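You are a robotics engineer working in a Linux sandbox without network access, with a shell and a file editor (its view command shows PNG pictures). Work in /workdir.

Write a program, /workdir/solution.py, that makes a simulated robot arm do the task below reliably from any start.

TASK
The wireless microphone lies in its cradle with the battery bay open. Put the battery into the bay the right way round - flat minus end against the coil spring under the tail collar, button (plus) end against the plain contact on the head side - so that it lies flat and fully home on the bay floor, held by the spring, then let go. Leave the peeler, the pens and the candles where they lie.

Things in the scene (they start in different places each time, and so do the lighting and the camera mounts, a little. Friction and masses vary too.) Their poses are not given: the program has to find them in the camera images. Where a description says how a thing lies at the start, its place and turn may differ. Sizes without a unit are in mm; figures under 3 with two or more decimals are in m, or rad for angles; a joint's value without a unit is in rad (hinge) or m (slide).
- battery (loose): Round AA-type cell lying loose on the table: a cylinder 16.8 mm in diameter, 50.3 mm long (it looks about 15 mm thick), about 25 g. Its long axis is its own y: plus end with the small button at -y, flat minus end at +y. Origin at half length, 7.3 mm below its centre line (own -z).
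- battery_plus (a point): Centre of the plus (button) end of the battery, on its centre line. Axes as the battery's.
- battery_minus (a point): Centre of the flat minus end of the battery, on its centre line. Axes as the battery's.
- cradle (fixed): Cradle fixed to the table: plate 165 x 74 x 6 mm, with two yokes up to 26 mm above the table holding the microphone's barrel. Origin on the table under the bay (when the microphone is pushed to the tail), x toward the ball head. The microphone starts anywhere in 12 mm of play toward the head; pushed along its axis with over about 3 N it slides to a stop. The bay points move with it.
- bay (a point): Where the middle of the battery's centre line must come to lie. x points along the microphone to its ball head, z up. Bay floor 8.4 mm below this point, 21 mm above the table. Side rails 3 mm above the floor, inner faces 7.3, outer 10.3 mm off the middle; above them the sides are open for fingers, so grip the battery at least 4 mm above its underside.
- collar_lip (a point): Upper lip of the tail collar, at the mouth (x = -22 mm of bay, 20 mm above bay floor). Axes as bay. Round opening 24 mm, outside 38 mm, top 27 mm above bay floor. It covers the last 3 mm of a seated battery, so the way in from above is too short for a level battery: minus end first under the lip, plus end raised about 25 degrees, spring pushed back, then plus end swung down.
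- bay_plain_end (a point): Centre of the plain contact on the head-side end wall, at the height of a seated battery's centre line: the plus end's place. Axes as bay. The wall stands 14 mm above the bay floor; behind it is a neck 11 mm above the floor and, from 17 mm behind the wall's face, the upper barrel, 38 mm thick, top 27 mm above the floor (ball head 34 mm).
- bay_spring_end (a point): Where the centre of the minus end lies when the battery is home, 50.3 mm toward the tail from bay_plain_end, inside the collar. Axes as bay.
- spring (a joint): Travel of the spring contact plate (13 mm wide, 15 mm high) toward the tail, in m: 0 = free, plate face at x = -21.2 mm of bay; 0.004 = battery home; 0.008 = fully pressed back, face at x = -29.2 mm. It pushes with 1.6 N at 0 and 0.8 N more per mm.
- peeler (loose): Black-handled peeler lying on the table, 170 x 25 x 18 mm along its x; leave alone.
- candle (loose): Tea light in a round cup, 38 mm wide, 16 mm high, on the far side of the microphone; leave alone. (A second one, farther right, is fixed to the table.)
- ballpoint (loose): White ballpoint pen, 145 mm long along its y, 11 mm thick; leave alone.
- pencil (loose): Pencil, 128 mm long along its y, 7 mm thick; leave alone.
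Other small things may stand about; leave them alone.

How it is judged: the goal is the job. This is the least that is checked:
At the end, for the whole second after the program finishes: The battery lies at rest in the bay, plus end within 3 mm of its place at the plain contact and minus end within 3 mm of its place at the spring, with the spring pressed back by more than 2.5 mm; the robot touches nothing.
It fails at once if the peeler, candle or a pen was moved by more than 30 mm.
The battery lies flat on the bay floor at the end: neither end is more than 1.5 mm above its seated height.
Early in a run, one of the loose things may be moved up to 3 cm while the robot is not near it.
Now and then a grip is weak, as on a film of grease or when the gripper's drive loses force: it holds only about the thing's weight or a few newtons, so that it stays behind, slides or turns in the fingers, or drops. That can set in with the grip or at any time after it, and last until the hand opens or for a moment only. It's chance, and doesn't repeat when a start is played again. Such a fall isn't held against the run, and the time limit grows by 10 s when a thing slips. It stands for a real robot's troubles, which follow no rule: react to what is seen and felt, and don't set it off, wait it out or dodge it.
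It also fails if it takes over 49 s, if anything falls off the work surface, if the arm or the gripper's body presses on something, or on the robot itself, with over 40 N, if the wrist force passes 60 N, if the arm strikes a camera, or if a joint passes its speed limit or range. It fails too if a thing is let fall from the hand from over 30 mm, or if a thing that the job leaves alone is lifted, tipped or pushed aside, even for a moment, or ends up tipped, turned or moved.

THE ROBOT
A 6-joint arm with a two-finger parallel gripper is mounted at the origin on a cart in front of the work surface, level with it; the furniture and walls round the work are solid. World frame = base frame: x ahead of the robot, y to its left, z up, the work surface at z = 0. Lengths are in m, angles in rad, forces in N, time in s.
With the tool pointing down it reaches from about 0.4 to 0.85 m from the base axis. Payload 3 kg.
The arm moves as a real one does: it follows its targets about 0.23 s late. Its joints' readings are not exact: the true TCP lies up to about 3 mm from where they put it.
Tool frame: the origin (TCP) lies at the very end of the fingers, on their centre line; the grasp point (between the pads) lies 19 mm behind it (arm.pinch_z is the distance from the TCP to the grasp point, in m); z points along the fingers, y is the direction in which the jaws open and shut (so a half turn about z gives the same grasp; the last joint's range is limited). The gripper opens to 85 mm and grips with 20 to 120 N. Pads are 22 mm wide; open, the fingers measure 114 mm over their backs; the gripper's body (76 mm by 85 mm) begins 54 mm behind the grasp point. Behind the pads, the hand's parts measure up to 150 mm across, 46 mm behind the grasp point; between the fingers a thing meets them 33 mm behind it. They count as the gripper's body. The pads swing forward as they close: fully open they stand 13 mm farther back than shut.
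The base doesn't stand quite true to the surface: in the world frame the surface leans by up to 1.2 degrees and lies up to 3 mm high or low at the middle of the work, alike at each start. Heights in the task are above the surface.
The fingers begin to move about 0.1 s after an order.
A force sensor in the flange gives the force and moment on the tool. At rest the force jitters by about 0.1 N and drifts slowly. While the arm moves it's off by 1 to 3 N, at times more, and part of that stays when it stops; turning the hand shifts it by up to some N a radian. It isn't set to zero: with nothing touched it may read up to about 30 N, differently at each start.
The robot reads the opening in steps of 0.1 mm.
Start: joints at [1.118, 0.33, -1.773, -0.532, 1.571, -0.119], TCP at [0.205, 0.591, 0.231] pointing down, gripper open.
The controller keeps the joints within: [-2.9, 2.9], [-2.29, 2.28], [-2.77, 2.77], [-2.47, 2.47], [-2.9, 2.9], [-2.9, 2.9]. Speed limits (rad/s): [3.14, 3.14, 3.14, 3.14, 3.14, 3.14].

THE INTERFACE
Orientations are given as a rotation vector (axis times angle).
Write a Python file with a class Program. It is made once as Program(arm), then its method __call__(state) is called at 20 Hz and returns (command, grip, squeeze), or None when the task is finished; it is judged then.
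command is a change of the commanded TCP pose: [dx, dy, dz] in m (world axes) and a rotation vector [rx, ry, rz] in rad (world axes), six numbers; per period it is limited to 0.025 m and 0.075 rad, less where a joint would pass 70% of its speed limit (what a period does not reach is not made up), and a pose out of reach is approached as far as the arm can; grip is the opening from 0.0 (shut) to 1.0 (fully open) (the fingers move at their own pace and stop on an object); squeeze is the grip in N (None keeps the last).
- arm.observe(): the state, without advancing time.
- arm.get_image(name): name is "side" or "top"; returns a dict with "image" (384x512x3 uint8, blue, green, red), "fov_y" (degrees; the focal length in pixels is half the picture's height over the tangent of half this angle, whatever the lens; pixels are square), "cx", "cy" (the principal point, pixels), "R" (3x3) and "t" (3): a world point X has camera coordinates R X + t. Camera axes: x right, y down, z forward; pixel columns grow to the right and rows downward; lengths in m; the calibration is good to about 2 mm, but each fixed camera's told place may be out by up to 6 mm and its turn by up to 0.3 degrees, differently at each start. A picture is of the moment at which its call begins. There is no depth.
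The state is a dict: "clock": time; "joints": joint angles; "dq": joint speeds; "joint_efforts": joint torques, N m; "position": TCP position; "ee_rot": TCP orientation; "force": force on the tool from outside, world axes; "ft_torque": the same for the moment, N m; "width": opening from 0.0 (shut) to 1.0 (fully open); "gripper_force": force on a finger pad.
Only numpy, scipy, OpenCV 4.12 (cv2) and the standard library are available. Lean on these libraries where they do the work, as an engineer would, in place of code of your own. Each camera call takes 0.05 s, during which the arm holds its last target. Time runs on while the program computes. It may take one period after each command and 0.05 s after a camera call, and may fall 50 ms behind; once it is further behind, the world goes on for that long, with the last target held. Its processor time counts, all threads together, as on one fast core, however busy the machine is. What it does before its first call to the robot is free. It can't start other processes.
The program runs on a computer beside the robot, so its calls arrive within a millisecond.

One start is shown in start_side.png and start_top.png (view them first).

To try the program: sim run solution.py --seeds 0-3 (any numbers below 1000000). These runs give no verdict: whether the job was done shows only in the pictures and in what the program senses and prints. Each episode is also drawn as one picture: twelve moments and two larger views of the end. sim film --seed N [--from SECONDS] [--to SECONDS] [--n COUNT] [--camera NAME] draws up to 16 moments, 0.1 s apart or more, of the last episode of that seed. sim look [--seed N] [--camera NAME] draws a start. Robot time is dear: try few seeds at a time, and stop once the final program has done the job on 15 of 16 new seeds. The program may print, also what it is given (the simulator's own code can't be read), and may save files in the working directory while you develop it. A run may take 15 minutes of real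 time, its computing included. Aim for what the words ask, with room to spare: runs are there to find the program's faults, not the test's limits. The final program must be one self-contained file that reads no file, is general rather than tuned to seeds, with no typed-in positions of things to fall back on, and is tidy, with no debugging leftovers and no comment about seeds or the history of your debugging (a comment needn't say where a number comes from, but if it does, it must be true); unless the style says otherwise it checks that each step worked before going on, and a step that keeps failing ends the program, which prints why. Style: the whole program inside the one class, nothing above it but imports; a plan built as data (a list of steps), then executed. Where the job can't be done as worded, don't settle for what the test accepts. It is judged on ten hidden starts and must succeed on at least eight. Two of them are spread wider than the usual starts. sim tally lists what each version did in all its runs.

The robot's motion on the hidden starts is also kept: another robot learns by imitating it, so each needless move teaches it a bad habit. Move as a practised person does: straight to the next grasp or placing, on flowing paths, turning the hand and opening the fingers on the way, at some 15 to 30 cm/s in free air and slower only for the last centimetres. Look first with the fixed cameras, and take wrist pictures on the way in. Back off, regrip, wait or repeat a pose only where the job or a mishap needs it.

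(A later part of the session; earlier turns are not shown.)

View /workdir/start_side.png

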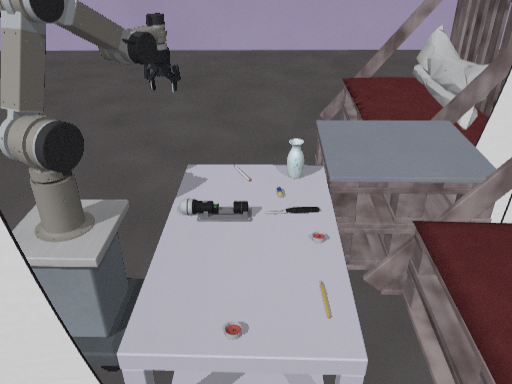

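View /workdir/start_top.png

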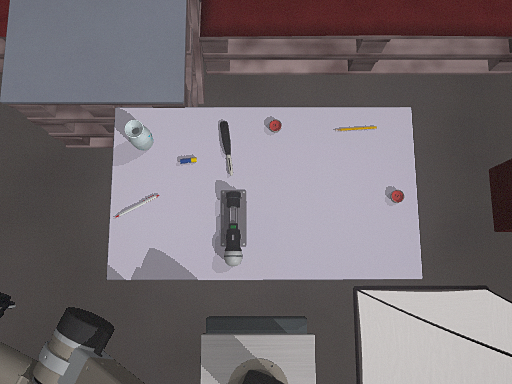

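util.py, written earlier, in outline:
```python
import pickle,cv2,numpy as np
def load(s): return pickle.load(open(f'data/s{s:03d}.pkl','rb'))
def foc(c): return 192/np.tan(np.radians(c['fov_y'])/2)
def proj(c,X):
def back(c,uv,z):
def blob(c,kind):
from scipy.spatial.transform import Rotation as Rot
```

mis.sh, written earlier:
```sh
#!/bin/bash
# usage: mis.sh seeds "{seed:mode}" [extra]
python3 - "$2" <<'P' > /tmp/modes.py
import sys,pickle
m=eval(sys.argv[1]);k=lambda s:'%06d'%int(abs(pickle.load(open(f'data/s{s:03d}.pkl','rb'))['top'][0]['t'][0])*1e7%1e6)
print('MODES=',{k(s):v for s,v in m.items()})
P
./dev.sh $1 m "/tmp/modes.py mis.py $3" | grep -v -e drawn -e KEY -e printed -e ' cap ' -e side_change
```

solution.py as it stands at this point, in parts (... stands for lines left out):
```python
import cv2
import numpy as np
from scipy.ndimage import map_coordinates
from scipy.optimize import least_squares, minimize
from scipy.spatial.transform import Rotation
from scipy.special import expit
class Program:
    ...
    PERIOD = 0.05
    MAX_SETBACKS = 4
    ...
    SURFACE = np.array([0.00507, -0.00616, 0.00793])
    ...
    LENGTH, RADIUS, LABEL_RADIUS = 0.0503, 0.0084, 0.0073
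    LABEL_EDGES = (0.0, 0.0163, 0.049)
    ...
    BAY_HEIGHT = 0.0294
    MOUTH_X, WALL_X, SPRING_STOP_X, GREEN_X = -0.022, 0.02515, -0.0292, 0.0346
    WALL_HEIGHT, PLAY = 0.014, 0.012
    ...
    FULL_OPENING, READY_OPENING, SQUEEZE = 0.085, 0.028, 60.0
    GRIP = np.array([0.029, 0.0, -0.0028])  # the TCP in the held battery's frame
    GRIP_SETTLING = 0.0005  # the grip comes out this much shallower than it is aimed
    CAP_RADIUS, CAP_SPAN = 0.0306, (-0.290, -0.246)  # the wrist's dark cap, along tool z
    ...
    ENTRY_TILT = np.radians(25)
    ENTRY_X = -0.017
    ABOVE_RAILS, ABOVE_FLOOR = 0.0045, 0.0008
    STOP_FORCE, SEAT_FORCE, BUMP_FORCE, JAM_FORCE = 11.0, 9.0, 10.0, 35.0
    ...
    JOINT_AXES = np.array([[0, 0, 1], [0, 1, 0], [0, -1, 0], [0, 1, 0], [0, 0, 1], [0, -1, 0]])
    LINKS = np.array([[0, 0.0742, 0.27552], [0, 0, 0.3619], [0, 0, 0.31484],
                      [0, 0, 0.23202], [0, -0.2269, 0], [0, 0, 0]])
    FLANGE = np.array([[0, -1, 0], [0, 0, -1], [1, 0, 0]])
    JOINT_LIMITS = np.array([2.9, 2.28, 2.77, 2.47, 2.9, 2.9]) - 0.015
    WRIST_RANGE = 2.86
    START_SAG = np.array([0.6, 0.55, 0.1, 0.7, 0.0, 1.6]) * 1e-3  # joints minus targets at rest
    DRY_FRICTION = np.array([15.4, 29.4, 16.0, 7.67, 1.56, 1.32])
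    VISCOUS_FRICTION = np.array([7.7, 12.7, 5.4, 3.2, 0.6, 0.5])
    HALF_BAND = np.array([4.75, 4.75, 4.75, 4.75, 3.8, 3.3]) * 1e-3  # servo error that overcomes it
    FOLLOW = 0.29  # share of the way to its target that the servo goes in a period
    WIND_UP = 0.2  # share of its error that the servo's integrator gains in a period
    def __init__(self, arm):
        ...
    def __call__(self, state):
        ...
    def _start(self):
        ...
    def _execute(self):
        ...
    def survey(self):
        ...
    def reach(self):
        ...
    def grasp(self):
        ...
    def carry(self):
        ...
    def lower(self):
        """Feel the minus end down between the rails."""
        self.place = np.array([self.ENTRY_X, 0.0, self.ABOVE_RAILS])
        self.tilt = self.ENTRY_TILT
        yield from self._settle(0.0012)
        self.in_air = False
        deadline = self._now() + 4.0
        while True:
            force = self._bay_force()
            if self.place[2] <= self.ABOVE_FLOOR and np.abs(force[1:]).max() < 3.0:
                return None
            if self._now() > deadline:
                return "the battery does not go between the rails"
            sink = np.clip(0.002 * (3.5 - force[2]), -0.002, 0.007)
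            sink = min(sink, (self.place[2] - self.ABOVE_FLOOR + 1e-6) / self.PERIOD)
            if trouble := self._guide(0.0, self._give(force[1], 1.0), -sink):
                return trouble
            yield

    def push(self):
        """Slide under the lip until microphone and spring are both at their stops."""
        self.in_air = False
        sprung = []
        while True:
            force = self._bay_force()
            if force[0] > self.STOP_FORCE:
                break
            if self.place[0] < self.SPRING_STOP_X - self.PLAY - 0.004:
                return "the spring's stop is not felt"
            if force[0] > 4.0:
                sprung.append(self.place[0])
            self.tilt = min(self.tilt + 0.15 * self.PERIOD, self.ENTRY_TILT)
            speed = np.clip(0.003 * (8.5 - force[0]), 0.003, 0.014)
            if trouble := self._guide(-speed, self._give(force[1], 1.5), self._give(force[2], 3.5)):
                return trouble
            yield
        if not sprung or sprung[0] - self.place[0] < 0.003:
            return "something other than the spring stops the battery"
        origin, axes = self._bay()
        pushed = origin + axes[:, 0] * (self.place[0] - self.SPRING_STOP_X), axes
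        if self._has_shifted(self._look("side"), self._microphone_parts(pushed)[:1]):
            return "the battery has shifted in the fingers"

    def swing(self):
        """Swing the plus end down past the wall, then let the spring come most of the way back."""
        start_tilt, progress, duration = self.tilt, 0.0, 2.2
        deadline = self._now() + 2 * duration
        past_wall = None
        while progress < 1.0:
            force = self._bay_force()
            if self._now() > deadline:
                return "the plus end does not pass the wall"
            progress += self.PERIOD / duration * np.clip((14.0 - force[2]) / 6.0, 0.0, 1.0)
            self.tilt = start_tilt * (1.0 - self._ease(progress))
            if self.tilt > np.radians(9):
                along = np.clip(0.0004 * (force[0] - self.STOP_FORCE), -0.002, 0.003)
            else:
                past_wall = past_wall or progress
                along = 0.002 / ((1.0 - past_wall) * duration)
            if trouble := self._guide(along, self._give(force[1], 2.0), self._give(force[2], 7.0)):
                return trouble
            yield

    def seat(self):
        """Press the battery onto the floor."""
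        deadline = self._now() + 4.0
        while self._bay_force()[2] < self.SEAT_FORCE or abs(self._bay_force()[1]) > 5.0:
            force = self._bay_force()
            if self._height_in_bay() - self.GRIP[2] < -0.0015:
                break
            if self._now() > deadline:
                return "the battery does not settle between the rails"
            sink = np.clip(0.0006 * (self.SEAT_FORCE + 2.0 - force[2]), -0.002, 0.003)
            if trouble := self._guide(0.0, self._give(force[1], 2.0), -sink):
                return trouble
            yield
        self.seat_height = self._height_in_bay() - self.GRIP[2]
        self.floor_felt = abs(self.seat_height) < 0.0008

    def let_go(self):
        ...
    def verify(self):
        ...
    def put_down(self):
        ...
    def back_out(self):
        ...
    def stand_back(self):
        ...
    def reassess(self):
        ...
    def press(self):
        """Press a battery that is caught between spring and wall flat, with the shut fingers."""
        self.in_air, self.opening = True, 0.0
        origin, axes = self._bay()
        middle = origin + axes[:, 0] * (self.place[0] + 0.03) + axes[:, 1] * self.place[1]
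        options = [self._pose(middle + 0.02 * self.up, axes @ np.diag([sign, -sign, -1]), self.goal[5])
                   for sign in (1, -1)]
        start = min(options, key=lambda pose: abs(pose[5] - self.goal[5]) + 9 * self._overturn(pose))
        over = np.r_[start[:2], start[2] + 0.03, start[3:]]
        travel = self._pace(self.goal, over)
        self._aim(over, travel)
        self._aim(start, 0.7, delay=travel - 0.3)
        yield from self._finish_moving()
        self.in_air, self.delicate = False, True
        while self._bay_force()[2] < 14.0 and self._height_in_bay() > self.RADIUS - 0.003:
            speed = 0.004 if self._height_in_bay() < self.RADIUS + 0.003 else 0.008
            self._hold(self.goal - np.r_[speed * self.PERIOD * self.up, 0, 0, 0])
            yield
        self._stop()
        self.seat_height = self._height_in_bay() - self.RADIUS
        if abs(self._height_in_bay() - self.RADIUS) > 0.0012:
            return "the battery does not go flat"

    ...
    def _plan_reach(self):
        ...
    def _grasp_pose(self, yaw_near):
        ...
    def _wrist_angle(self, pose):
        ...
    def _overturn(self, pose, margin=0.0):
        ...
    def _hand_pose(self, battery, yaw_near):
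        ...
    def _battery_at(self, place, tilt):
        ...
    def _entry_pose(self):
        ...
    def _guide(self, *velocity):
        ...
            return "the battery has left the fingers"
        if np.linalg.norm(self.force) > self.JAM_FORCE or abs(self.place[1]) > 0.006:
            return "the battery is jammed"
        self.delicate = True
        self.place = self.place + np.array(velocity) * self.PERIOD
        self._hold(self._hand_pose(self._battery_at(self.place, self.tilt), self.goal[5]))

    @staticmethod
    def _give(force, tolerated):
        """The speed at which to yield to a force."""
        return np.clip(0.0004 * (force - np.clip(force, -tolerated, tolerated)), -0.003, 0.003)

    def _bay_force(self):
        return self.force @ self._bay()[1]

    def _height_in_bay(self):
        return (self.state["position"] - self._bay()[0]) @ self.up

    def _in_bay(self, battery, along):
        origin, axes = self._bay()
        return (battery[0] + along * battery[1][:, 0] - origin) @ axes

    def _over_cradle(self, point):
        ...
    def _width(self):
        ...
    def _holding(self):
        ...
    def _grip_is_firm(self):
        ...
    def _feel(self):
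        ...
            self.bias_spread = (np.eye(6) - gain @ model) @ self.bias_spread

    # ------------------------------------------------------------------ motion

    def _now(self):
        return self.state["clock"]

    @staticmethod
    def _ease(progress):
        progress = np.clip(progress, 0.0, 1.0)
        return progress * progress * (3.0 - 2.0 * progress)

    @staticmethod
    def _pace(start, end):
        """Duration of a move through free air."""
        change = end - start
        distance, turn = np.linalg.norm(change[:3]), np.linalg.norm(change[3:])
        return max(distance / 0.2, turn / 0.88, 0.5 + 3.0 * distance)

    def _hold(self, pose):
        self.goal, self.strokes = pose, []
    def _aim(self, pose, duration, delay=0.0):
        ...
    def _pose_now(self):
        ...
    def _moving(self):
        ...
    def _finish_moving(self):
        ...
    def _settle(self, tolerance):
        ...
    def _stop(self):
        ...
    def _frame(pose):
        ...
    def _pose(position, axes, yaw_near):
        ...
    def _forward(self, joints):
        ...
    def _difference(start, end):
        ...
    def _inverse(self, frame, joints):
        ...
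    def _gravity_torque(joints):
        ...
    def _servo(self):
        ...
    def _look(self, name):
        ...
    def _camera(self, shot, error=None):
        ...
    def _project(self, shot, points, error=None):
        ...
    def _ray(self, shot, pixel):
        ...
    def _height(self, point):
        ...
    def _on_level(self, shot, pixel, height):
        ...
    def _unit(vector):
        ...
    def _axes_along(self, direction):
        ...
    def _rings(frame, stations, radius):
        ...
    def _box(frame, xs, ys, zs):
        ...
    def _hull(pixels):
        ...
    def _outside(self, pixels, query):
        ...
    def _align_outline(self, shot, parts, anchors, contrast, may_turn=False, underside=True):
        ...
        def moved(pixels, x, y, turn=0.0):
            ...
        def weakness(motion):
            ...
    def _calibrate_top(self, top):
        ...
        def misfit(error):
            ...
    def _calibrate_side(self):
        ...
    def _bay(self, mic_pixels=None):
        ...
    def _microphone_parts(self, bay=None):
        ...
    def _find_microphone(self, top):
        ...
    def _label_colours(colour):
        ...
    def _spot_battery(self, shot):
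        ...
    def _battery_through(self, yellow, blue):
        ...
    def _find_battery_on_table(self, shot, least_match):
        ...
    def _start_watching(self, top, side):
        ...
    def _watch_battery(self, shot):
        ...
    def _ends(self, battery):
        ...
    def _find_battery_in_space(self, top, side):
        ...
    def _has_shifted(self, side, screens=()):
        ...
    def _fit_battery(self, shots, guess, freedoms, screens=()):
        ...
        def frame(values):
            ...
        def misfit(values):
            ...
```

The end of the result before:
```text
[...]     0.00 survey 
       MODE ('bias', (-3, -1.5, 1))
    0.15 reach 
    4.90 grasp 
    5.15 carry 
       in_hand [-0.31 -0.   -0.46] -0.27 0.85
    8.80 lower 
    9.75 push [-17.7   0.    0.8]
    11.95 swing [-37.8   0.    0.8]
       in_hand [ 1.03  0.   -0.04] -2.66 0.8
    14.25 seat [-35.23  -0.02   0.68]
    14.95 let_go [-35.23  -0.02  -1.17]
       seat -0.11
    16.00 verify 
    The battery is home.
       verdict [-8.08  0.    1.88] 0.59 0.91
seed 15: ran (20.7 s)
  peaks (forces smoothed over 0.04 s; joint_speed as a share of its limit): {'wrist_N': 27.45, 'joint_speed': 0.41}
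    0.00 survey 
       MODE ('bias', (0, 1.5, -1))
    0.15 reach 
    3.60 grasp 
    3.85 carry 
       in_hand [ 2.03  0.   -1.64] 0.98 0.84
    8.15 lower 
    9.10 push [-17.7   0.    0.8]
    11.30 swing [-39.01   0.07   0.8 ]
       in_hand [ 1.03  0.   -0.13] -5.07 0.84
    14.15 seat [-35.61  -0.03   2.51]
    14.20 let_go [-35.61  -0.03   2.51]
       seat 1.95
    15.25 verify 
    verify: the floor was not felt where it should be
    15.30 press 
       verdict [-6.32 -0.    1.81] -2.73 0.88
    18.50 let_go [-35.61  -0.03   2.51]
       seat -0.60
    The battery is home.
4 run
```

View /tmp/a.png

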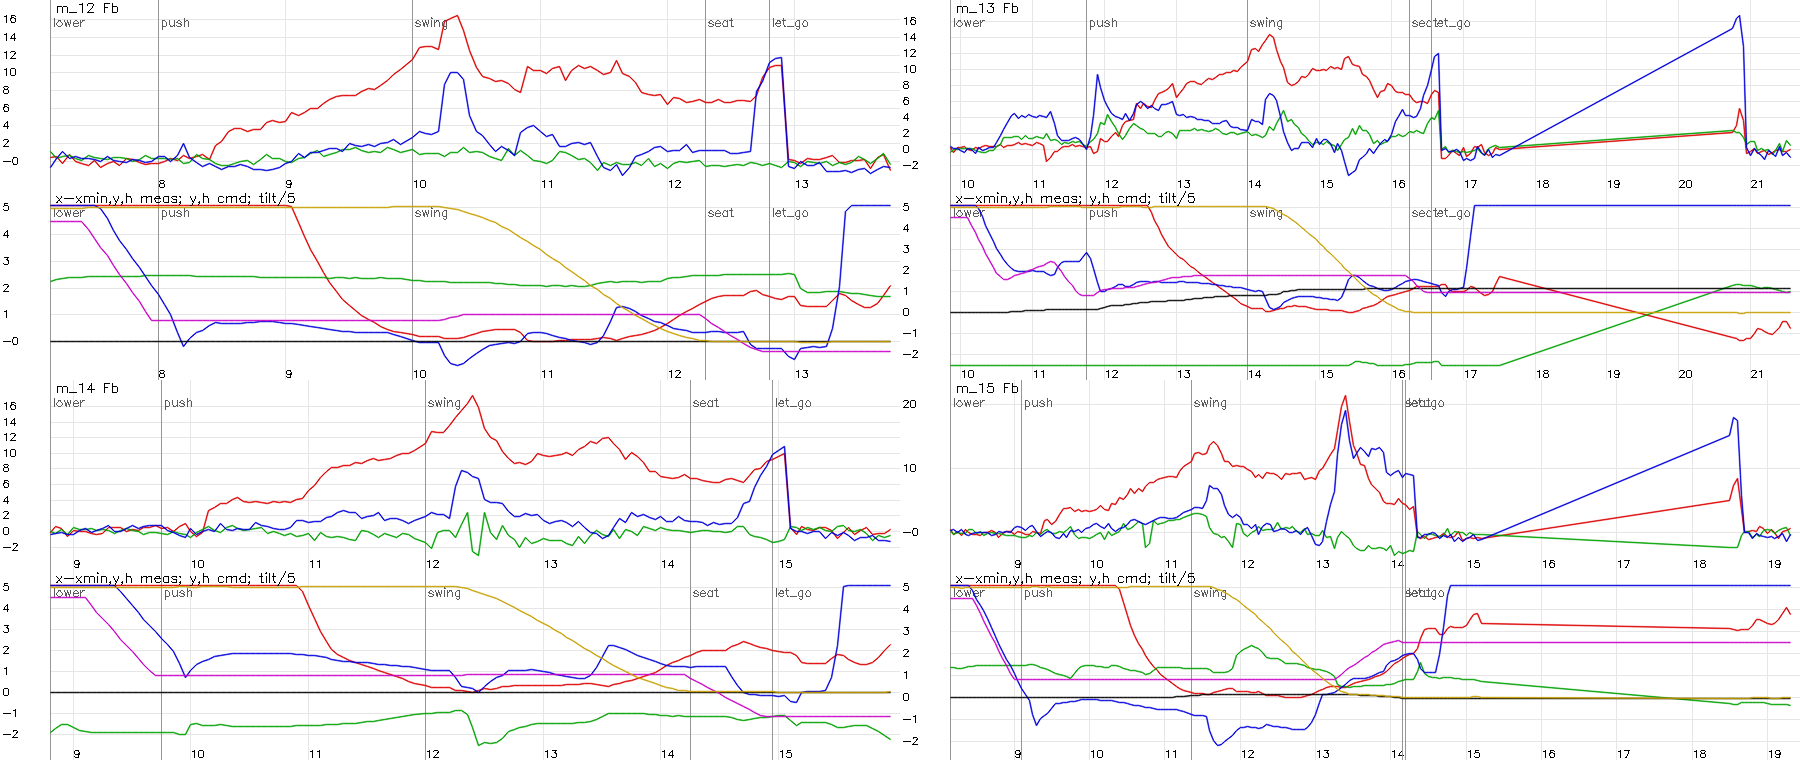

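```bash
cd /workdir; python3 - <<'E'
from util import *
import glob
for f in sorted(glob.glob('data/[rm]_*.pkl')):
    log,sh=pickle.load(open(f,'rb'));L=[l for l in log if l['step'] in('carry','lower','push','swing','seat')][3:]
    gf=np.array([l['gripper_force'] for l in L]);w=np.array([l['width']*85 for l in L]);print(f,gf.min().round(1),gf.max().round(1),w.min().round(2),w.max().round(2),L[-1]['bay'][0]*1e3)
log,sh=pickle.load(open('data/m_15.pkl','rb'))
L=[l for l in log if 8.8<l['clock']<14.5]
for l in L[::2]:print('%.2f'%l['clock'],l['Fb'],l['meas']*1e3,'%.1f'%np.degrees(l['th']),'%.1f %.1f'%(l['width']*85,l['gripper_force']),l['joints'])
E
```

```text
data/m_12.pkl 58.6 59.8 13.97 14.08 [ 615.95 -115.85   29.76]
data/m_13.pkl 59.0 60.5 13.97 13.97 [ 579.36 -146.65   29.74]
data/m_14.pkl 58.5 59.9 13.97 14.08 [620.93   1.21  30.66]
data/m_15.pkl 17.3 61.2 13.87 15.73 [ 654.62 -129.42   29.41]
data/r_0.pkl 59.3 60.4 13.97 13.97 [ 547.32 -147.73   29.93]
data/r_1.pkl 59.2 60.1 13.97 13.97 [596.07   9.68  30.88]
data/r_10.pkl 59.2 60.2 13.97 13.97 [ 628.44 -198.86   29.02]
data/r_11.pkl 59.2 62.2 13.97 13.97 [ 592.58 -108.42   29.96]
data/r_2.pkl 59.1 60.1 13.97 13.97 [591.71 -68.92  30.28]
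data/r_3.pkl 59.3 60.3 13.97 13.97 [535.34 -10.93  31.09]
data/r_4.pkl 58.7 59.6 14.08 14.08 [514.06  31.05  31.55]
data/r_5.pkl 59.0 60.1 13.97 13.97 [613.78 -54.11  30.26]
data/r_6.pkl 59.2 60.3 13.97 13.97 [515.2  -78.41  30.68]
data/r_7.pkl 25.9 62.2 13.97 15.42 [471.21   8.57  31.64]
data/r_8.pkl 59.0 59.9 13.97 13.97 [615.89  41.39  31.01]
data/r_9.pkl 59.2 60.2 13.97 13.97 [ 626.66 -197.86   29.04]
8.85 [-0.11 -0.18 -0.01] [-16.86   1.46   2.09] 25.0 15.7 18.0 [-0.32  0.85 -1.3  -0.13  1.61  0.08]
8.95 [ 0.2  -0.4   0.03] [-16.89   1.47   1.43] 25.0 15.7 18.0 [-0.32  0.85 -1.3  -0.13  1.61  0.08]
9.05 [ 0.23 -0.55  0.93] [-16.89   1.46   0.76] 25.0 15.7 17.9 [-0.32  0.85 -1.3  -0.13  1.61  0.08]
9.15 [-0.17 -0.7   0.37] [-16.88   1.46   0.14] 25.0 15.7 17.8 [-0.32  0.85 -1.3  -0.13  1.61  0.08]
9.25 [ 0.17 -0.58  1.11] [-16.59   1.49  -0.76] 25.1 15.7 17.6 [-0.32  0.85 -1.3  -0.13  1.61  0.08]
9.35 [-0.17 -0.28 -0.55] [-18.01   1.38  -0.96] 25.0 15.7 17.7 [-0.32  0.85 -1.29 -0.13  1.61  0.08]
9.45 [2.15 0.56 0.19] [-19.34   1.27  -0.72] 25.1 15.7 17.5 [-0.32  0.86 -1.29 -0.13  1.61  0.08]
9.55 [ 1.73 -0.09 -0.7 ] [-21.17   1.11  -0.29] 25.0 13.9 59.6 [-0.32  0.86 -1.28 -0.12  1.61  0.08]
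9.65 [ 3.87  0.14 -0.09] [-22.59   1.    -0.22] 25.0 13.9 58.8 [-0.32  0.86 -1.27 -0.12  1.61  0.08]
9.75 [3.9  0.93 0.35] [-24.     0.87  -0.19] 25.0 13.9 58.8 [-0.32  0.87 -1.26 -0.12  1.61  0.08]
9.85 [ 3.61 -0.89  0.57] [-25.55   1.3   -0.12] 25.0 13.9 58.8 [-0.32  0.87 -1.26 -0.11  1.61  0.07]
9.95 [ 3.47 -0.72  0.67] [-26.99   1.46  -0.1 ] 25.0 13.9 58.8 [-0.32  0.87 -1.25 -0.11  1.61  0.07]
10.05 [ 3.58 -0.52  1.24] [-28.37   1.44  -0.11] 25.0 13.9 58.8 [-0.32  0.88 -1.24 -0.11  1.61  0.07]
10.15 [4.33 0.12 1.03] [-29.75   1.4   -0.12] 25.0 13.9 58.8 [-0.32  0.88 -1.24 -0.1   1.61  0.07]
10.25 [3.46 0.24 1.51] [-31.13   1.36  -0.13] 25.0 13.9 58.8 [-0.32  0.88 -1.23 -0.1   1.61  0.07]
10.35 [ 4.39 -0.1   0.24] [-32.41   1.44  -0.17] 25.0 13.9 58.8 [-0.32  0.89 -1.22 -0.09  1.61  0.07]
10.45 [5.3  1.5  0.84] [-33.63   1.33  -0.23] 25.0 13.9 58.9 [-0.32  0.89 -1.21 -0.09  1.61  0.07]
10.55 [6.88 0.68 1.89] [-34.68   1.23  -0.3 ] 25.0 13.9 58.9 [-0.32  0.89 -1.21 -0.09  1.61  0.07]
10.65 [6.93 1.76 1.7 ] [-35.49   1.17  -0.36] 25.1 13.9 58.9 [-0.32  0.9  -1.2  -0.09  1.61  0.07]
10.75 [ 7.26 -2.23  1.36] [-36.02   1.03  -0.44] 25.1 13.9 58.9 [-0.32  0.9  -1.2  -0.08  1.61  0.07]
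10.85 [7.83 1.86 1.9 ] [-36.51   1.22  -0.49] 25.1 13.9 58.9 [-0.32  0.9  -1.2  -0.08  1.61  0.07]
10.95 [8.46 1.53 2.45] [-36.87   1.38  -0.53] 25.1 13.9 58.9 [-0.32  0.9  -1.2  -0.08  1.61  0.07]
11.05 [8.74 1.94 2.31] [-37.16   1.38  -0.54] 25.1 13.9 58.9 [-0.32  0.9  -1.19 -0.08  1.61  0.07]
11.15 [8.59 2.11 2.33] [-37.43   1.36  -0.54] 25.1 13.9 58.9 [-0.32  0.9  -1.19 -0.08  1.61  0.07]
11.25 [10.38  2.42  3.12] [-37.58   1.34  -0.64] 25.1 13.9 58.8 [-0.32  0.9  -1.19 -0.08  1.61  0.07]
11.40 [12.48  3.11  4.02] [-37.75   1.32  -0.8 ] 25.2 13.9 58.8 [-0.32  0.9  -1.19 -0.08  1.61  0.07]
11.50 [12.29  2.87  3.85] [-37.76   1.32  -0.83] 25.2 13.9 58.8 [-0.32  0.9  -1.19 -0.08  1.61  0.07]
11.60 [13.65  0.87  7.4 ] [-37.77   1.25  -1.51] 25.0 13.9 59.0 [-0.32  0.9  -1.19 -0.08  1.61  0.07]
11.70 [13.73 -0.24  6.93] [-37.63   1.14  -2.15] 24.6 13.9 59.0 [-0.32  0.9  -1.21 -0.1   1.61  0.07]
11.80 [11.15 -0.63  4.26] [-37.56   1.13  -1.99] 23.8 13.9 58.9 [-0.32  0.89 -1.23 -0.13  1.61  0.07]
11.90 [10.45 -2.28  2.4 ] [-37.49   1.3   -1.7 ] 22.8 13.9 58.8 [-0.32  0.88 -1.26 -0.17  1.61  0.07]
12.00 [10.38  1.38  2.39] [-37.65   2.1   -1.38] 21.6 13.9 58.8 [-0.32  0.87 -1.29 -0.21  1.61  0.08]
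12.10 [ 9.94 -0.55  1.3 ] [-37.67   2.28  -1.32] 20.2 13.9 58.8 [-0.32  0.86 -1.33 -0.26  1.61  0.08]
12.20 [8.7  0.43 1.3 ] [-37.68   2.26  -1.34] 18.8 13.9 58.7 [-0.32  0.85 -1.36 -0.31  1.6   0.08]
12.30 [8.52 0.42 0.99] [-37.71   2.06  -1.36] 17.2 13.9 59.0 [-0.32  0.84 -1.4  -0.37  1.6   0.08]
12.40 [9.24 0.46 1.38] [-37.82   1.79  -1.25] 15.6 13.9 58.8 [-0.32  0.83 -1.44 -0.42  1.6   0.08]
12.50 [9.05 1.7  0.42] [-37.84   1.75  -1.32] 13.9 13.9 58.8 [-0.32  0.83 -1.48 -0.48  1.6   0.08]
12.60 [9.34 0.78 0.6 ] [-37.9    1.56  -1.34] 12.2 13.9 58.8 [-0.32  0.82 -1.51 -0.55  1.59  0.08]
12.70 [9.36 1.   0.04] [-37.92   1.53  -1.43] 10.5 13.9 58.8 [-0.32  0.82 -1.55 -0.61  1.59  0.09]
12.80 [ 9.44  0.06 -0.3 ] [-37.9    1.49  -1.45] 8.8 13.9 58.9 [-0.32  0.82 -1.58 -0.67  1.59  0.09]
12.90 [ 8.54 -0.23  0.77] [-37.82   1.37  -1.36] 7.2 13.9 58.9 [-0.32  0.82 -1.61 -0.72  1.59  0.09]
13.00 [ 8.37 -0.34 -1.77] [-37.68   1.27  -0.75] 5.7 13.9 58.8 [-0.31  0.82 -1.64 -0.78  1.59  0.09]
13.10 [10.01  0.44 -1.41] [-37.56   1.24   0.14] 4.3 13.9 58.9 [-0.31  0.82 -1.66 -0.83  1.58  0.09]
13.20 [12.27 -0.5   4.38] [-37.42   1.08   0.18] 3.0 13.9 59.5 [-0.31  0.82 -1.68 -0.87  1.58  0.09]
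13.30 [15.98 -0.69 12.29] [-37.44   0.57   0.31] 1.9 13.9 60.5 [-0.31  0.83 -1.7  -0.91  1.58  0.09]
13.40 [21.55 -0.47 19.09] [-37.46   0.49   0.59] 1.0 13.9 61.2 [-0.31  0.83 -1.71 -0.94  1.58  0.09]
13.50 [13.72 -1.97 11.57] [-37.3    0.52   0.87] 0.7 13.9 60.4 [-0.31  0.83 -1.72 -0.95  1.58  0.09]
13.60 [10.66 -2.79 13.28] [-37.2    0.52   0.87] 0.7 13.9 60.6 [-0.31  0.83 -1.72 -0.96  1.58  0.09]
13.70 [ 8.45 -2.02 11.99] [-37.08   0.54   0.92] 0.6 13.9 60.5 [-0.31  0.83 -1.72 -0.96  1.58  0.09]
13.80 [ 6.93 -2.47 13.07] [-36.98   0.55   1.04] 0.5 13.9 60.6 [-0.31  0.83 -1.72 -0.96  1.58  0.09]
13.90 [ 4.96 -2.41 12.51] [-36.84   0.56   1.2 ] 0.4 13.9 60.6 [-0.31  0.83 -1.72 -0.97  1.58  0.09]
14.00 [ 4.62 -1.99  8.98] [-36.55   0.6    1.63] 0.3 13.9 60.1 [-0.31  0.83 -1.73 -0.97  1.58  0.09]
14.10 [ 5.32 -2.86  9.76] [-36.28   0.72   1.78] 0.2 13.9 60.3 [-0.31  0.83 -1.73 -0.98  1.58  0.09]
14.20 [ 4.5  -3.11  9.29] [-36.05   0.8    1.95] -0.0 13.9 60.2 [-0.31  0.83 -1.73 -0.98  1.58  0.09]
14.30 [ 4.17 -2.83  8.97] [-35.94   0.83   2.01] -0.1 13.9 60.2 [-0.31  0.83 -1.73 -0.98  1.58  0.09]
14.40 [-0.83 -0.2  -0.69] [-35.23   1.57   1.3 ] 0.0 26.8 0.0 [-0.31  0.83 -1.74 -0.98  1.58  0.1 ]
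```

```bash
cd /workdir; python3 - <<'E'
s=open('solution.py').read()
def rep(a,b,n=1):
    global s
    assert s.count(a)==n,(s.count(a),a); s=s.replace(a,b)
rep("self._give(force[1], 1.0)","self._centre(force)");rep("self._give(force[1], 1.5)","self._centre(force)");rep("self._give(force[1], 2.0)","self._centre(force)",2)
rep('''    @staticmethod
    def _give(force, tolerated):
        """The speed at which to yield to a force."""
        return np.clip(0.0004 * (force - np.clip(force, -tolerated, tolerated)), -0.003, 0.003)
''','''    @staticmethod
    def _give(force, tolerated, readiness=0.0004):
        """The speed at which to yield to a force."""
        return np.clip(readiness * (force - np.clip(force, -tolerated, tolerated)), -0.003, 0.003)

    def _centre(self, force):
        """The speed at which to let the rails guide the battery; the fingers are soft that way."""
        return self._give(force[1], 1.2, readiness=0.0012)
''')
rep("abs(self._bay_force()[1]) > 5.0","abs(self._bay_force()[1]) > 3.5")
rep("if abs(self._height_in_bay() - self.RADIUS) > 0.0012:","if not -0.002 < self._height_in_bay() - self.RADIUS < 0.0006:")
open('solution.py','w').write(s)
E
python3 - <<'E'
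from util import *
for f in('data/m_15.pkl','data/r_7.pkl'):
    log,_=pickle.load(open(f,'rb'));w=[(round(l['clock'],2),l['step'],round(l['gripper_force'],1)) for l in log if l['step'] in('carry','lower','push','put_down') and l['gripper_force']<50];print(w[:3],w[-3:],len(w))
E
./mis.sh 0-7 "{0:('weak','carry',0,16.42,99),1:('weak','push',.8,16.35,99),2:('weak','swing',.5,16.35,99),3:('weak','carry',1.0,20,99),4:('weak','carry',2.9,20,99),5:('weak','lower',.1,20,99),6:('weak','swing',1.25,16.4,99),7:('weak','carry',0,17.5,99)}"
```

```text
[(4.05, 'carry', 23.1), (4.1, 'carry', 18.8), (4.15, 'carry', 18.2)] [(9.4, 'push', 17.7), (9.45, 'push', 17.5), (9.5, 'push', 17.3)] 108
[(47.28, 'carry', 30.4), (47.33, 'carry', 26.7), (47.38, 'carry', 26.1)] [(48.33, 'carry', 25.9), (48.43, 'carry', 25.9), (48.48, 'carry', 25.9)] 23
seed 0: ran (31.74 s, 0.14 s of it while the program computed)
  peaks (forces smoothed over 0.04 s; joint_speed as a share of its limit): {'wrist_N': 22.29, 'joint_speed': 0.53}
    0.00 survey 
       MODE ('weak', 'carry', 0, 16.42, 99)
    0.15 reach 
    5.85 grasp 
    6.10 carry 
       6.10 WEAK
       in_hand [-0.68  0.   -0.86] -0.24 0.88
    9.35 lower 
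    10.30 push [-17.7   0.    0.8]
    push: the battery has shifted in the fingers
    14.55 back_out 
       in_hand [-6.96  0.   -2.39] -7.0 0.82
    15.30 let_go [-35.76  -0.01   0.8 ]
    16.25 stand_back 
    17.75 reassess 
    17.80 reach 
    20.59 grasp 
    20.84 push [-22.71   0.     0.8 ]
    22.39 swing [-32.65  -0.03   0.85]
       in_hand [-0.63 -0.   -1.31] 2.88 0.81
    24.69 seat [-30.26  -0.37   0.73]
    25.29 let_go [-30.26  -0.37  -0.87]
       seat -0.84
    26.34 verify 
    verify: the floor was not felt where it should be
    26.39 press 
       verdict [ 0.56 -0.    1.81] 2.3 0.87
    29.54 let_go [-30.26  -0.37  -0.87]
       seat -0.61
    The battery is home.
seed 1: ran (25.52 s, 0.17 s of it while the program computed)
  peaks (forces smoothed over 0.04 s; joint_speed as a share of its limit): {'wrist_N': 11.89, 'joint_speed': 0.37}
    0.00 survey 
       MODE ('weak', 'push', 0.8, 16.35, 99)
    0.15 reach 
    4.80 grasp 
    5.05 carry 
       in_hand [4.72 0.   2.05] -7.41 0.75
    8.05 lower 
    lower: the battery does not go between the rails
    12.45 let_go [-17.    -0.02   3.81]
    13.50 stand_back 
    14.95 reassess 
    15.00 reach 
    17.74 grasp 
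    17.99 push [-17.54   0.     0.8 ]
       18.84 WEAK
    20.19 swing [-35.47   0.     0.8 ]
       in_hand [ 1.27  0.   -2.02] -5.45 0.88
    22.49 seat [-34.56   0.09   0.65]
    22.99 let_go [-34.56   0.04  -0.65]
       seat -0.28
    23.94 verify 
    The battery is home.
       verdict [-2.86  0.   -0.15] 4.71 0.9
seed 2: ran (16.25 s)
  peaks (forces smoothed over 0.04 s; joint_speed as a share of its limit): {'wrist_N': 20.28, 'joint_speed': 0.33}
    0.00 survey 
       MODE ('weak', 'swing', 0.5, 16.35, 99)
    0.15 reach 
    3.55 grasp 
    3.80 carry 
       in_hand [ 1.5  0.  -0.2] -2.08 0.84
    7.60 lower 
    8.55 push [-17.7   0.    0.8]
    10.75 swing [-36.77   0.04   0.87]
       in_hand [ 1.49  0.   -1.42] -0.52 0.75
       11.30 WEAK
    13.15 seat [-34.74   0.04   1.06]
    13.75 let_go [-34.74   0.04  -0.44]
       seat -0.39
    14.75 verify 
    The battery is home.
       verdict [-4.33  0.    1.78] 1.34 0.88
seed 3: ran (21.7 s, 0.2 s of it while the program computed)
  peaks (forces smoothed over 0.04 s; joint_speed as a share of its limit): {'wrist_N': 19.12, 'joint_speed': 0.32}
    0.00 survey 
       MODE ('weak', 'carry', 1.0, 20, 99)
    0.15 reach 
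    4.21 grasp 
    4.46 carry 
       5.46 WEAK
    carry: the battery has left the fingers
    5.61 stand_back 
    7.71 reassess 
    7.76 reach 
    11.00 grasp 
    11.25 carry 
       in_hand [-0.5  -0.    1.02] 0.07 0.82
    13.40 lower 
    14.35 push [-17.7   0.    0.8]
    16.40 swing [-32.97   0.02   1.43]
       in_hand [0.19 0.   1.15] 0.08 0.83
    18.75 seat [-30.63  -0.03   1.5 ]
    19.15 let_go [-30.63  -0.03   0.56]
       seat 0.55
    20.20 verify 
    The battery is home.
       verdict [ 0.53 -0.    0.29] -0.12 0.86
seed 4: ran (43.78 s, 0.38 s of it while the program computed)
  peaks (forces smoothed over 0.04 s; joint_speed as a share of its limit): {'wrist_N': 20.21, 'joint_speed': 0.51}
    0.00 survey 
       MODE ('weak', 'carry', 2.9, 20, 99)
    0.15 reach 
    5.55 grasp 
    5.80 carry 
       8.70 WEAK
    carry: the battery has left the fingers
    8.80 let_go [0. 0. 0.]
       in_hand [ 1.   -0.   -0.46] -2.17 0.83
    9.65 stand_back 
    10.90 reassess 
    10.95 reach 
    14.21 grasp 
    14.41 carry 
    carry: the battery has shifted in the fingers
    16.71 put_down 
       in_hand [-0.18  0.   -6.  ] 11.34 0.83
    21.81 let_go [0. 0. 0.]
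    22.81 stand_back 
    24.21 reassess 
    24.26 reach 
    27.02 grasp 
    27.22 carry 
       in_hand [ 0.5  -0.   -4.14] 6.78 0.85
    30.37 lower 
    31.87 push [-17.7   0.    0.8]
    34.22 swing [-35.67  -0.1    0.88]
       in_hand [ 0.14  0.   -4.89] 7.55 0.77
    36.57 seat [-33.56   0.03   0.96]
    37.47 let_go [-33.56   0.03  -1.37]
       seat -1.38
    38.42 verify 
    verify: the floor was not felt where it should be
    38.47 press 
       verdict [-5.81  0.    4.43] 0.57 0.8
    41.52 let_go [-33.56   0.03  -1.37]
       seat -0.55
    The battery is home.
seed 5: ran (24.49 s, 0.09 s of it while the program computed)
  peaks (forces smoothed over 0.04 s; joint_speed as a share of its limit): {'wrist_N': 19.8, 'joint_speed': 0.36}
    0.00 survey 
       MODE ('weak', 'lower', 0.1, 20, 99)
    0.15 reach 
    3.55 grasp 
    3.80 carry 
       in_hand [-1.9   0.   -1.53] 0.65 0.81
    7.45 lower 
       7.55 WEAK
    lower: the battery has left the fingers
    7.75 let_go [-17.    0.    4.5]
    8.55 stand_back 
    10.10 reassess 
    10.15 reach 
    12.99 grasp 
    13.24 push [-17.43   0.     0.8 ]
    15.09 swing [-32.51   0.     0.8 ]
       in_hand [-0.37 -0.   -1.03] 2.71 0.83
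    17.39 seat [-30.35   0.22   0.71]
    18.04 let_go [-30.35   0.22  -0.98]
       seat -0.81
    19.09 verify 
    verify: the floor was not felt where it should be
    19.14 press 
       verdict [1.61 0.   1.82] 3.08 0.84
    22.29 let_go [-30.35   0.22  -0.98]
       seat -0.59
    The battery is home.
seed 6: ran (17.05 s)
  peaks (forces smoothed over 0.04 s; joint_speed as a share of its limit): {'wrist_N': 18.05, 'joint_speed': 0.54}
    0.00 survey 
       MODE ('weak', 'swing', 1.25, 16.4, 99)
    0.15 reach 
    4.55 grasp 
    4.80 carry 
       in_hand [ 1.61  0.   -0.47] -0.26 0.86
    8.10 lower 
    9.00 push [-17.7   0.    0.8]
    11.60 swing [-41.64   0.     0.8 ]
       in_hand [ 2.45 -0.   -1.14] -2.36 0.86
       12.90 WEAK
    13.90 seat [-39.11   0.1    0.69]
    14.60 let_go [-39.11   0.02  -0.95]
       seat -0.77
    15.55 verify 
    The battery is home.
       verdict [-12.56   0.     0.83] -1.6 0.89
seed 7: ran (20.22 s, 0.17 s of it while the program computed)
  peaks (forces smoothed over 0.04 s; joint_speed as a share of its limit): {'wrist_N': 17.64, 'joint_speed': 0.27}
    0.00 survey 
       MODE ('weak', 'carry', 0, 17.5, 99)
    0.15 reach 
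    4.45 grasp 
    4.70 carry 
       4.70 WEAK
    carry: the battery has left the fingers
    4.90 let_go [0. 0. 0.]
    5.70 stand_back 
    7.00 reassess 
    7.05 reach 
    9.72 grasp 
    9.97 carry 
       in_hand [ 0.22 -0.   -3.9 ] 4.21 0.83
    12.12 lower 
    13.03 push [-17.7  -0.    0.8]
    15.07 swing [-34.44   0.24   0.83]
       in_hand [ 1.5   0.   -2.72] -5.1 0.64
    17.38 seat [-31.95   0.39   0.81]
    17.73 let_go [-31.95   0.61  -0.07]
       seat -0.01
    18.73 verify 
    The battery is home.
       verdict [-2.71 -0.    1.88] 0.19 0.79
8 run
```

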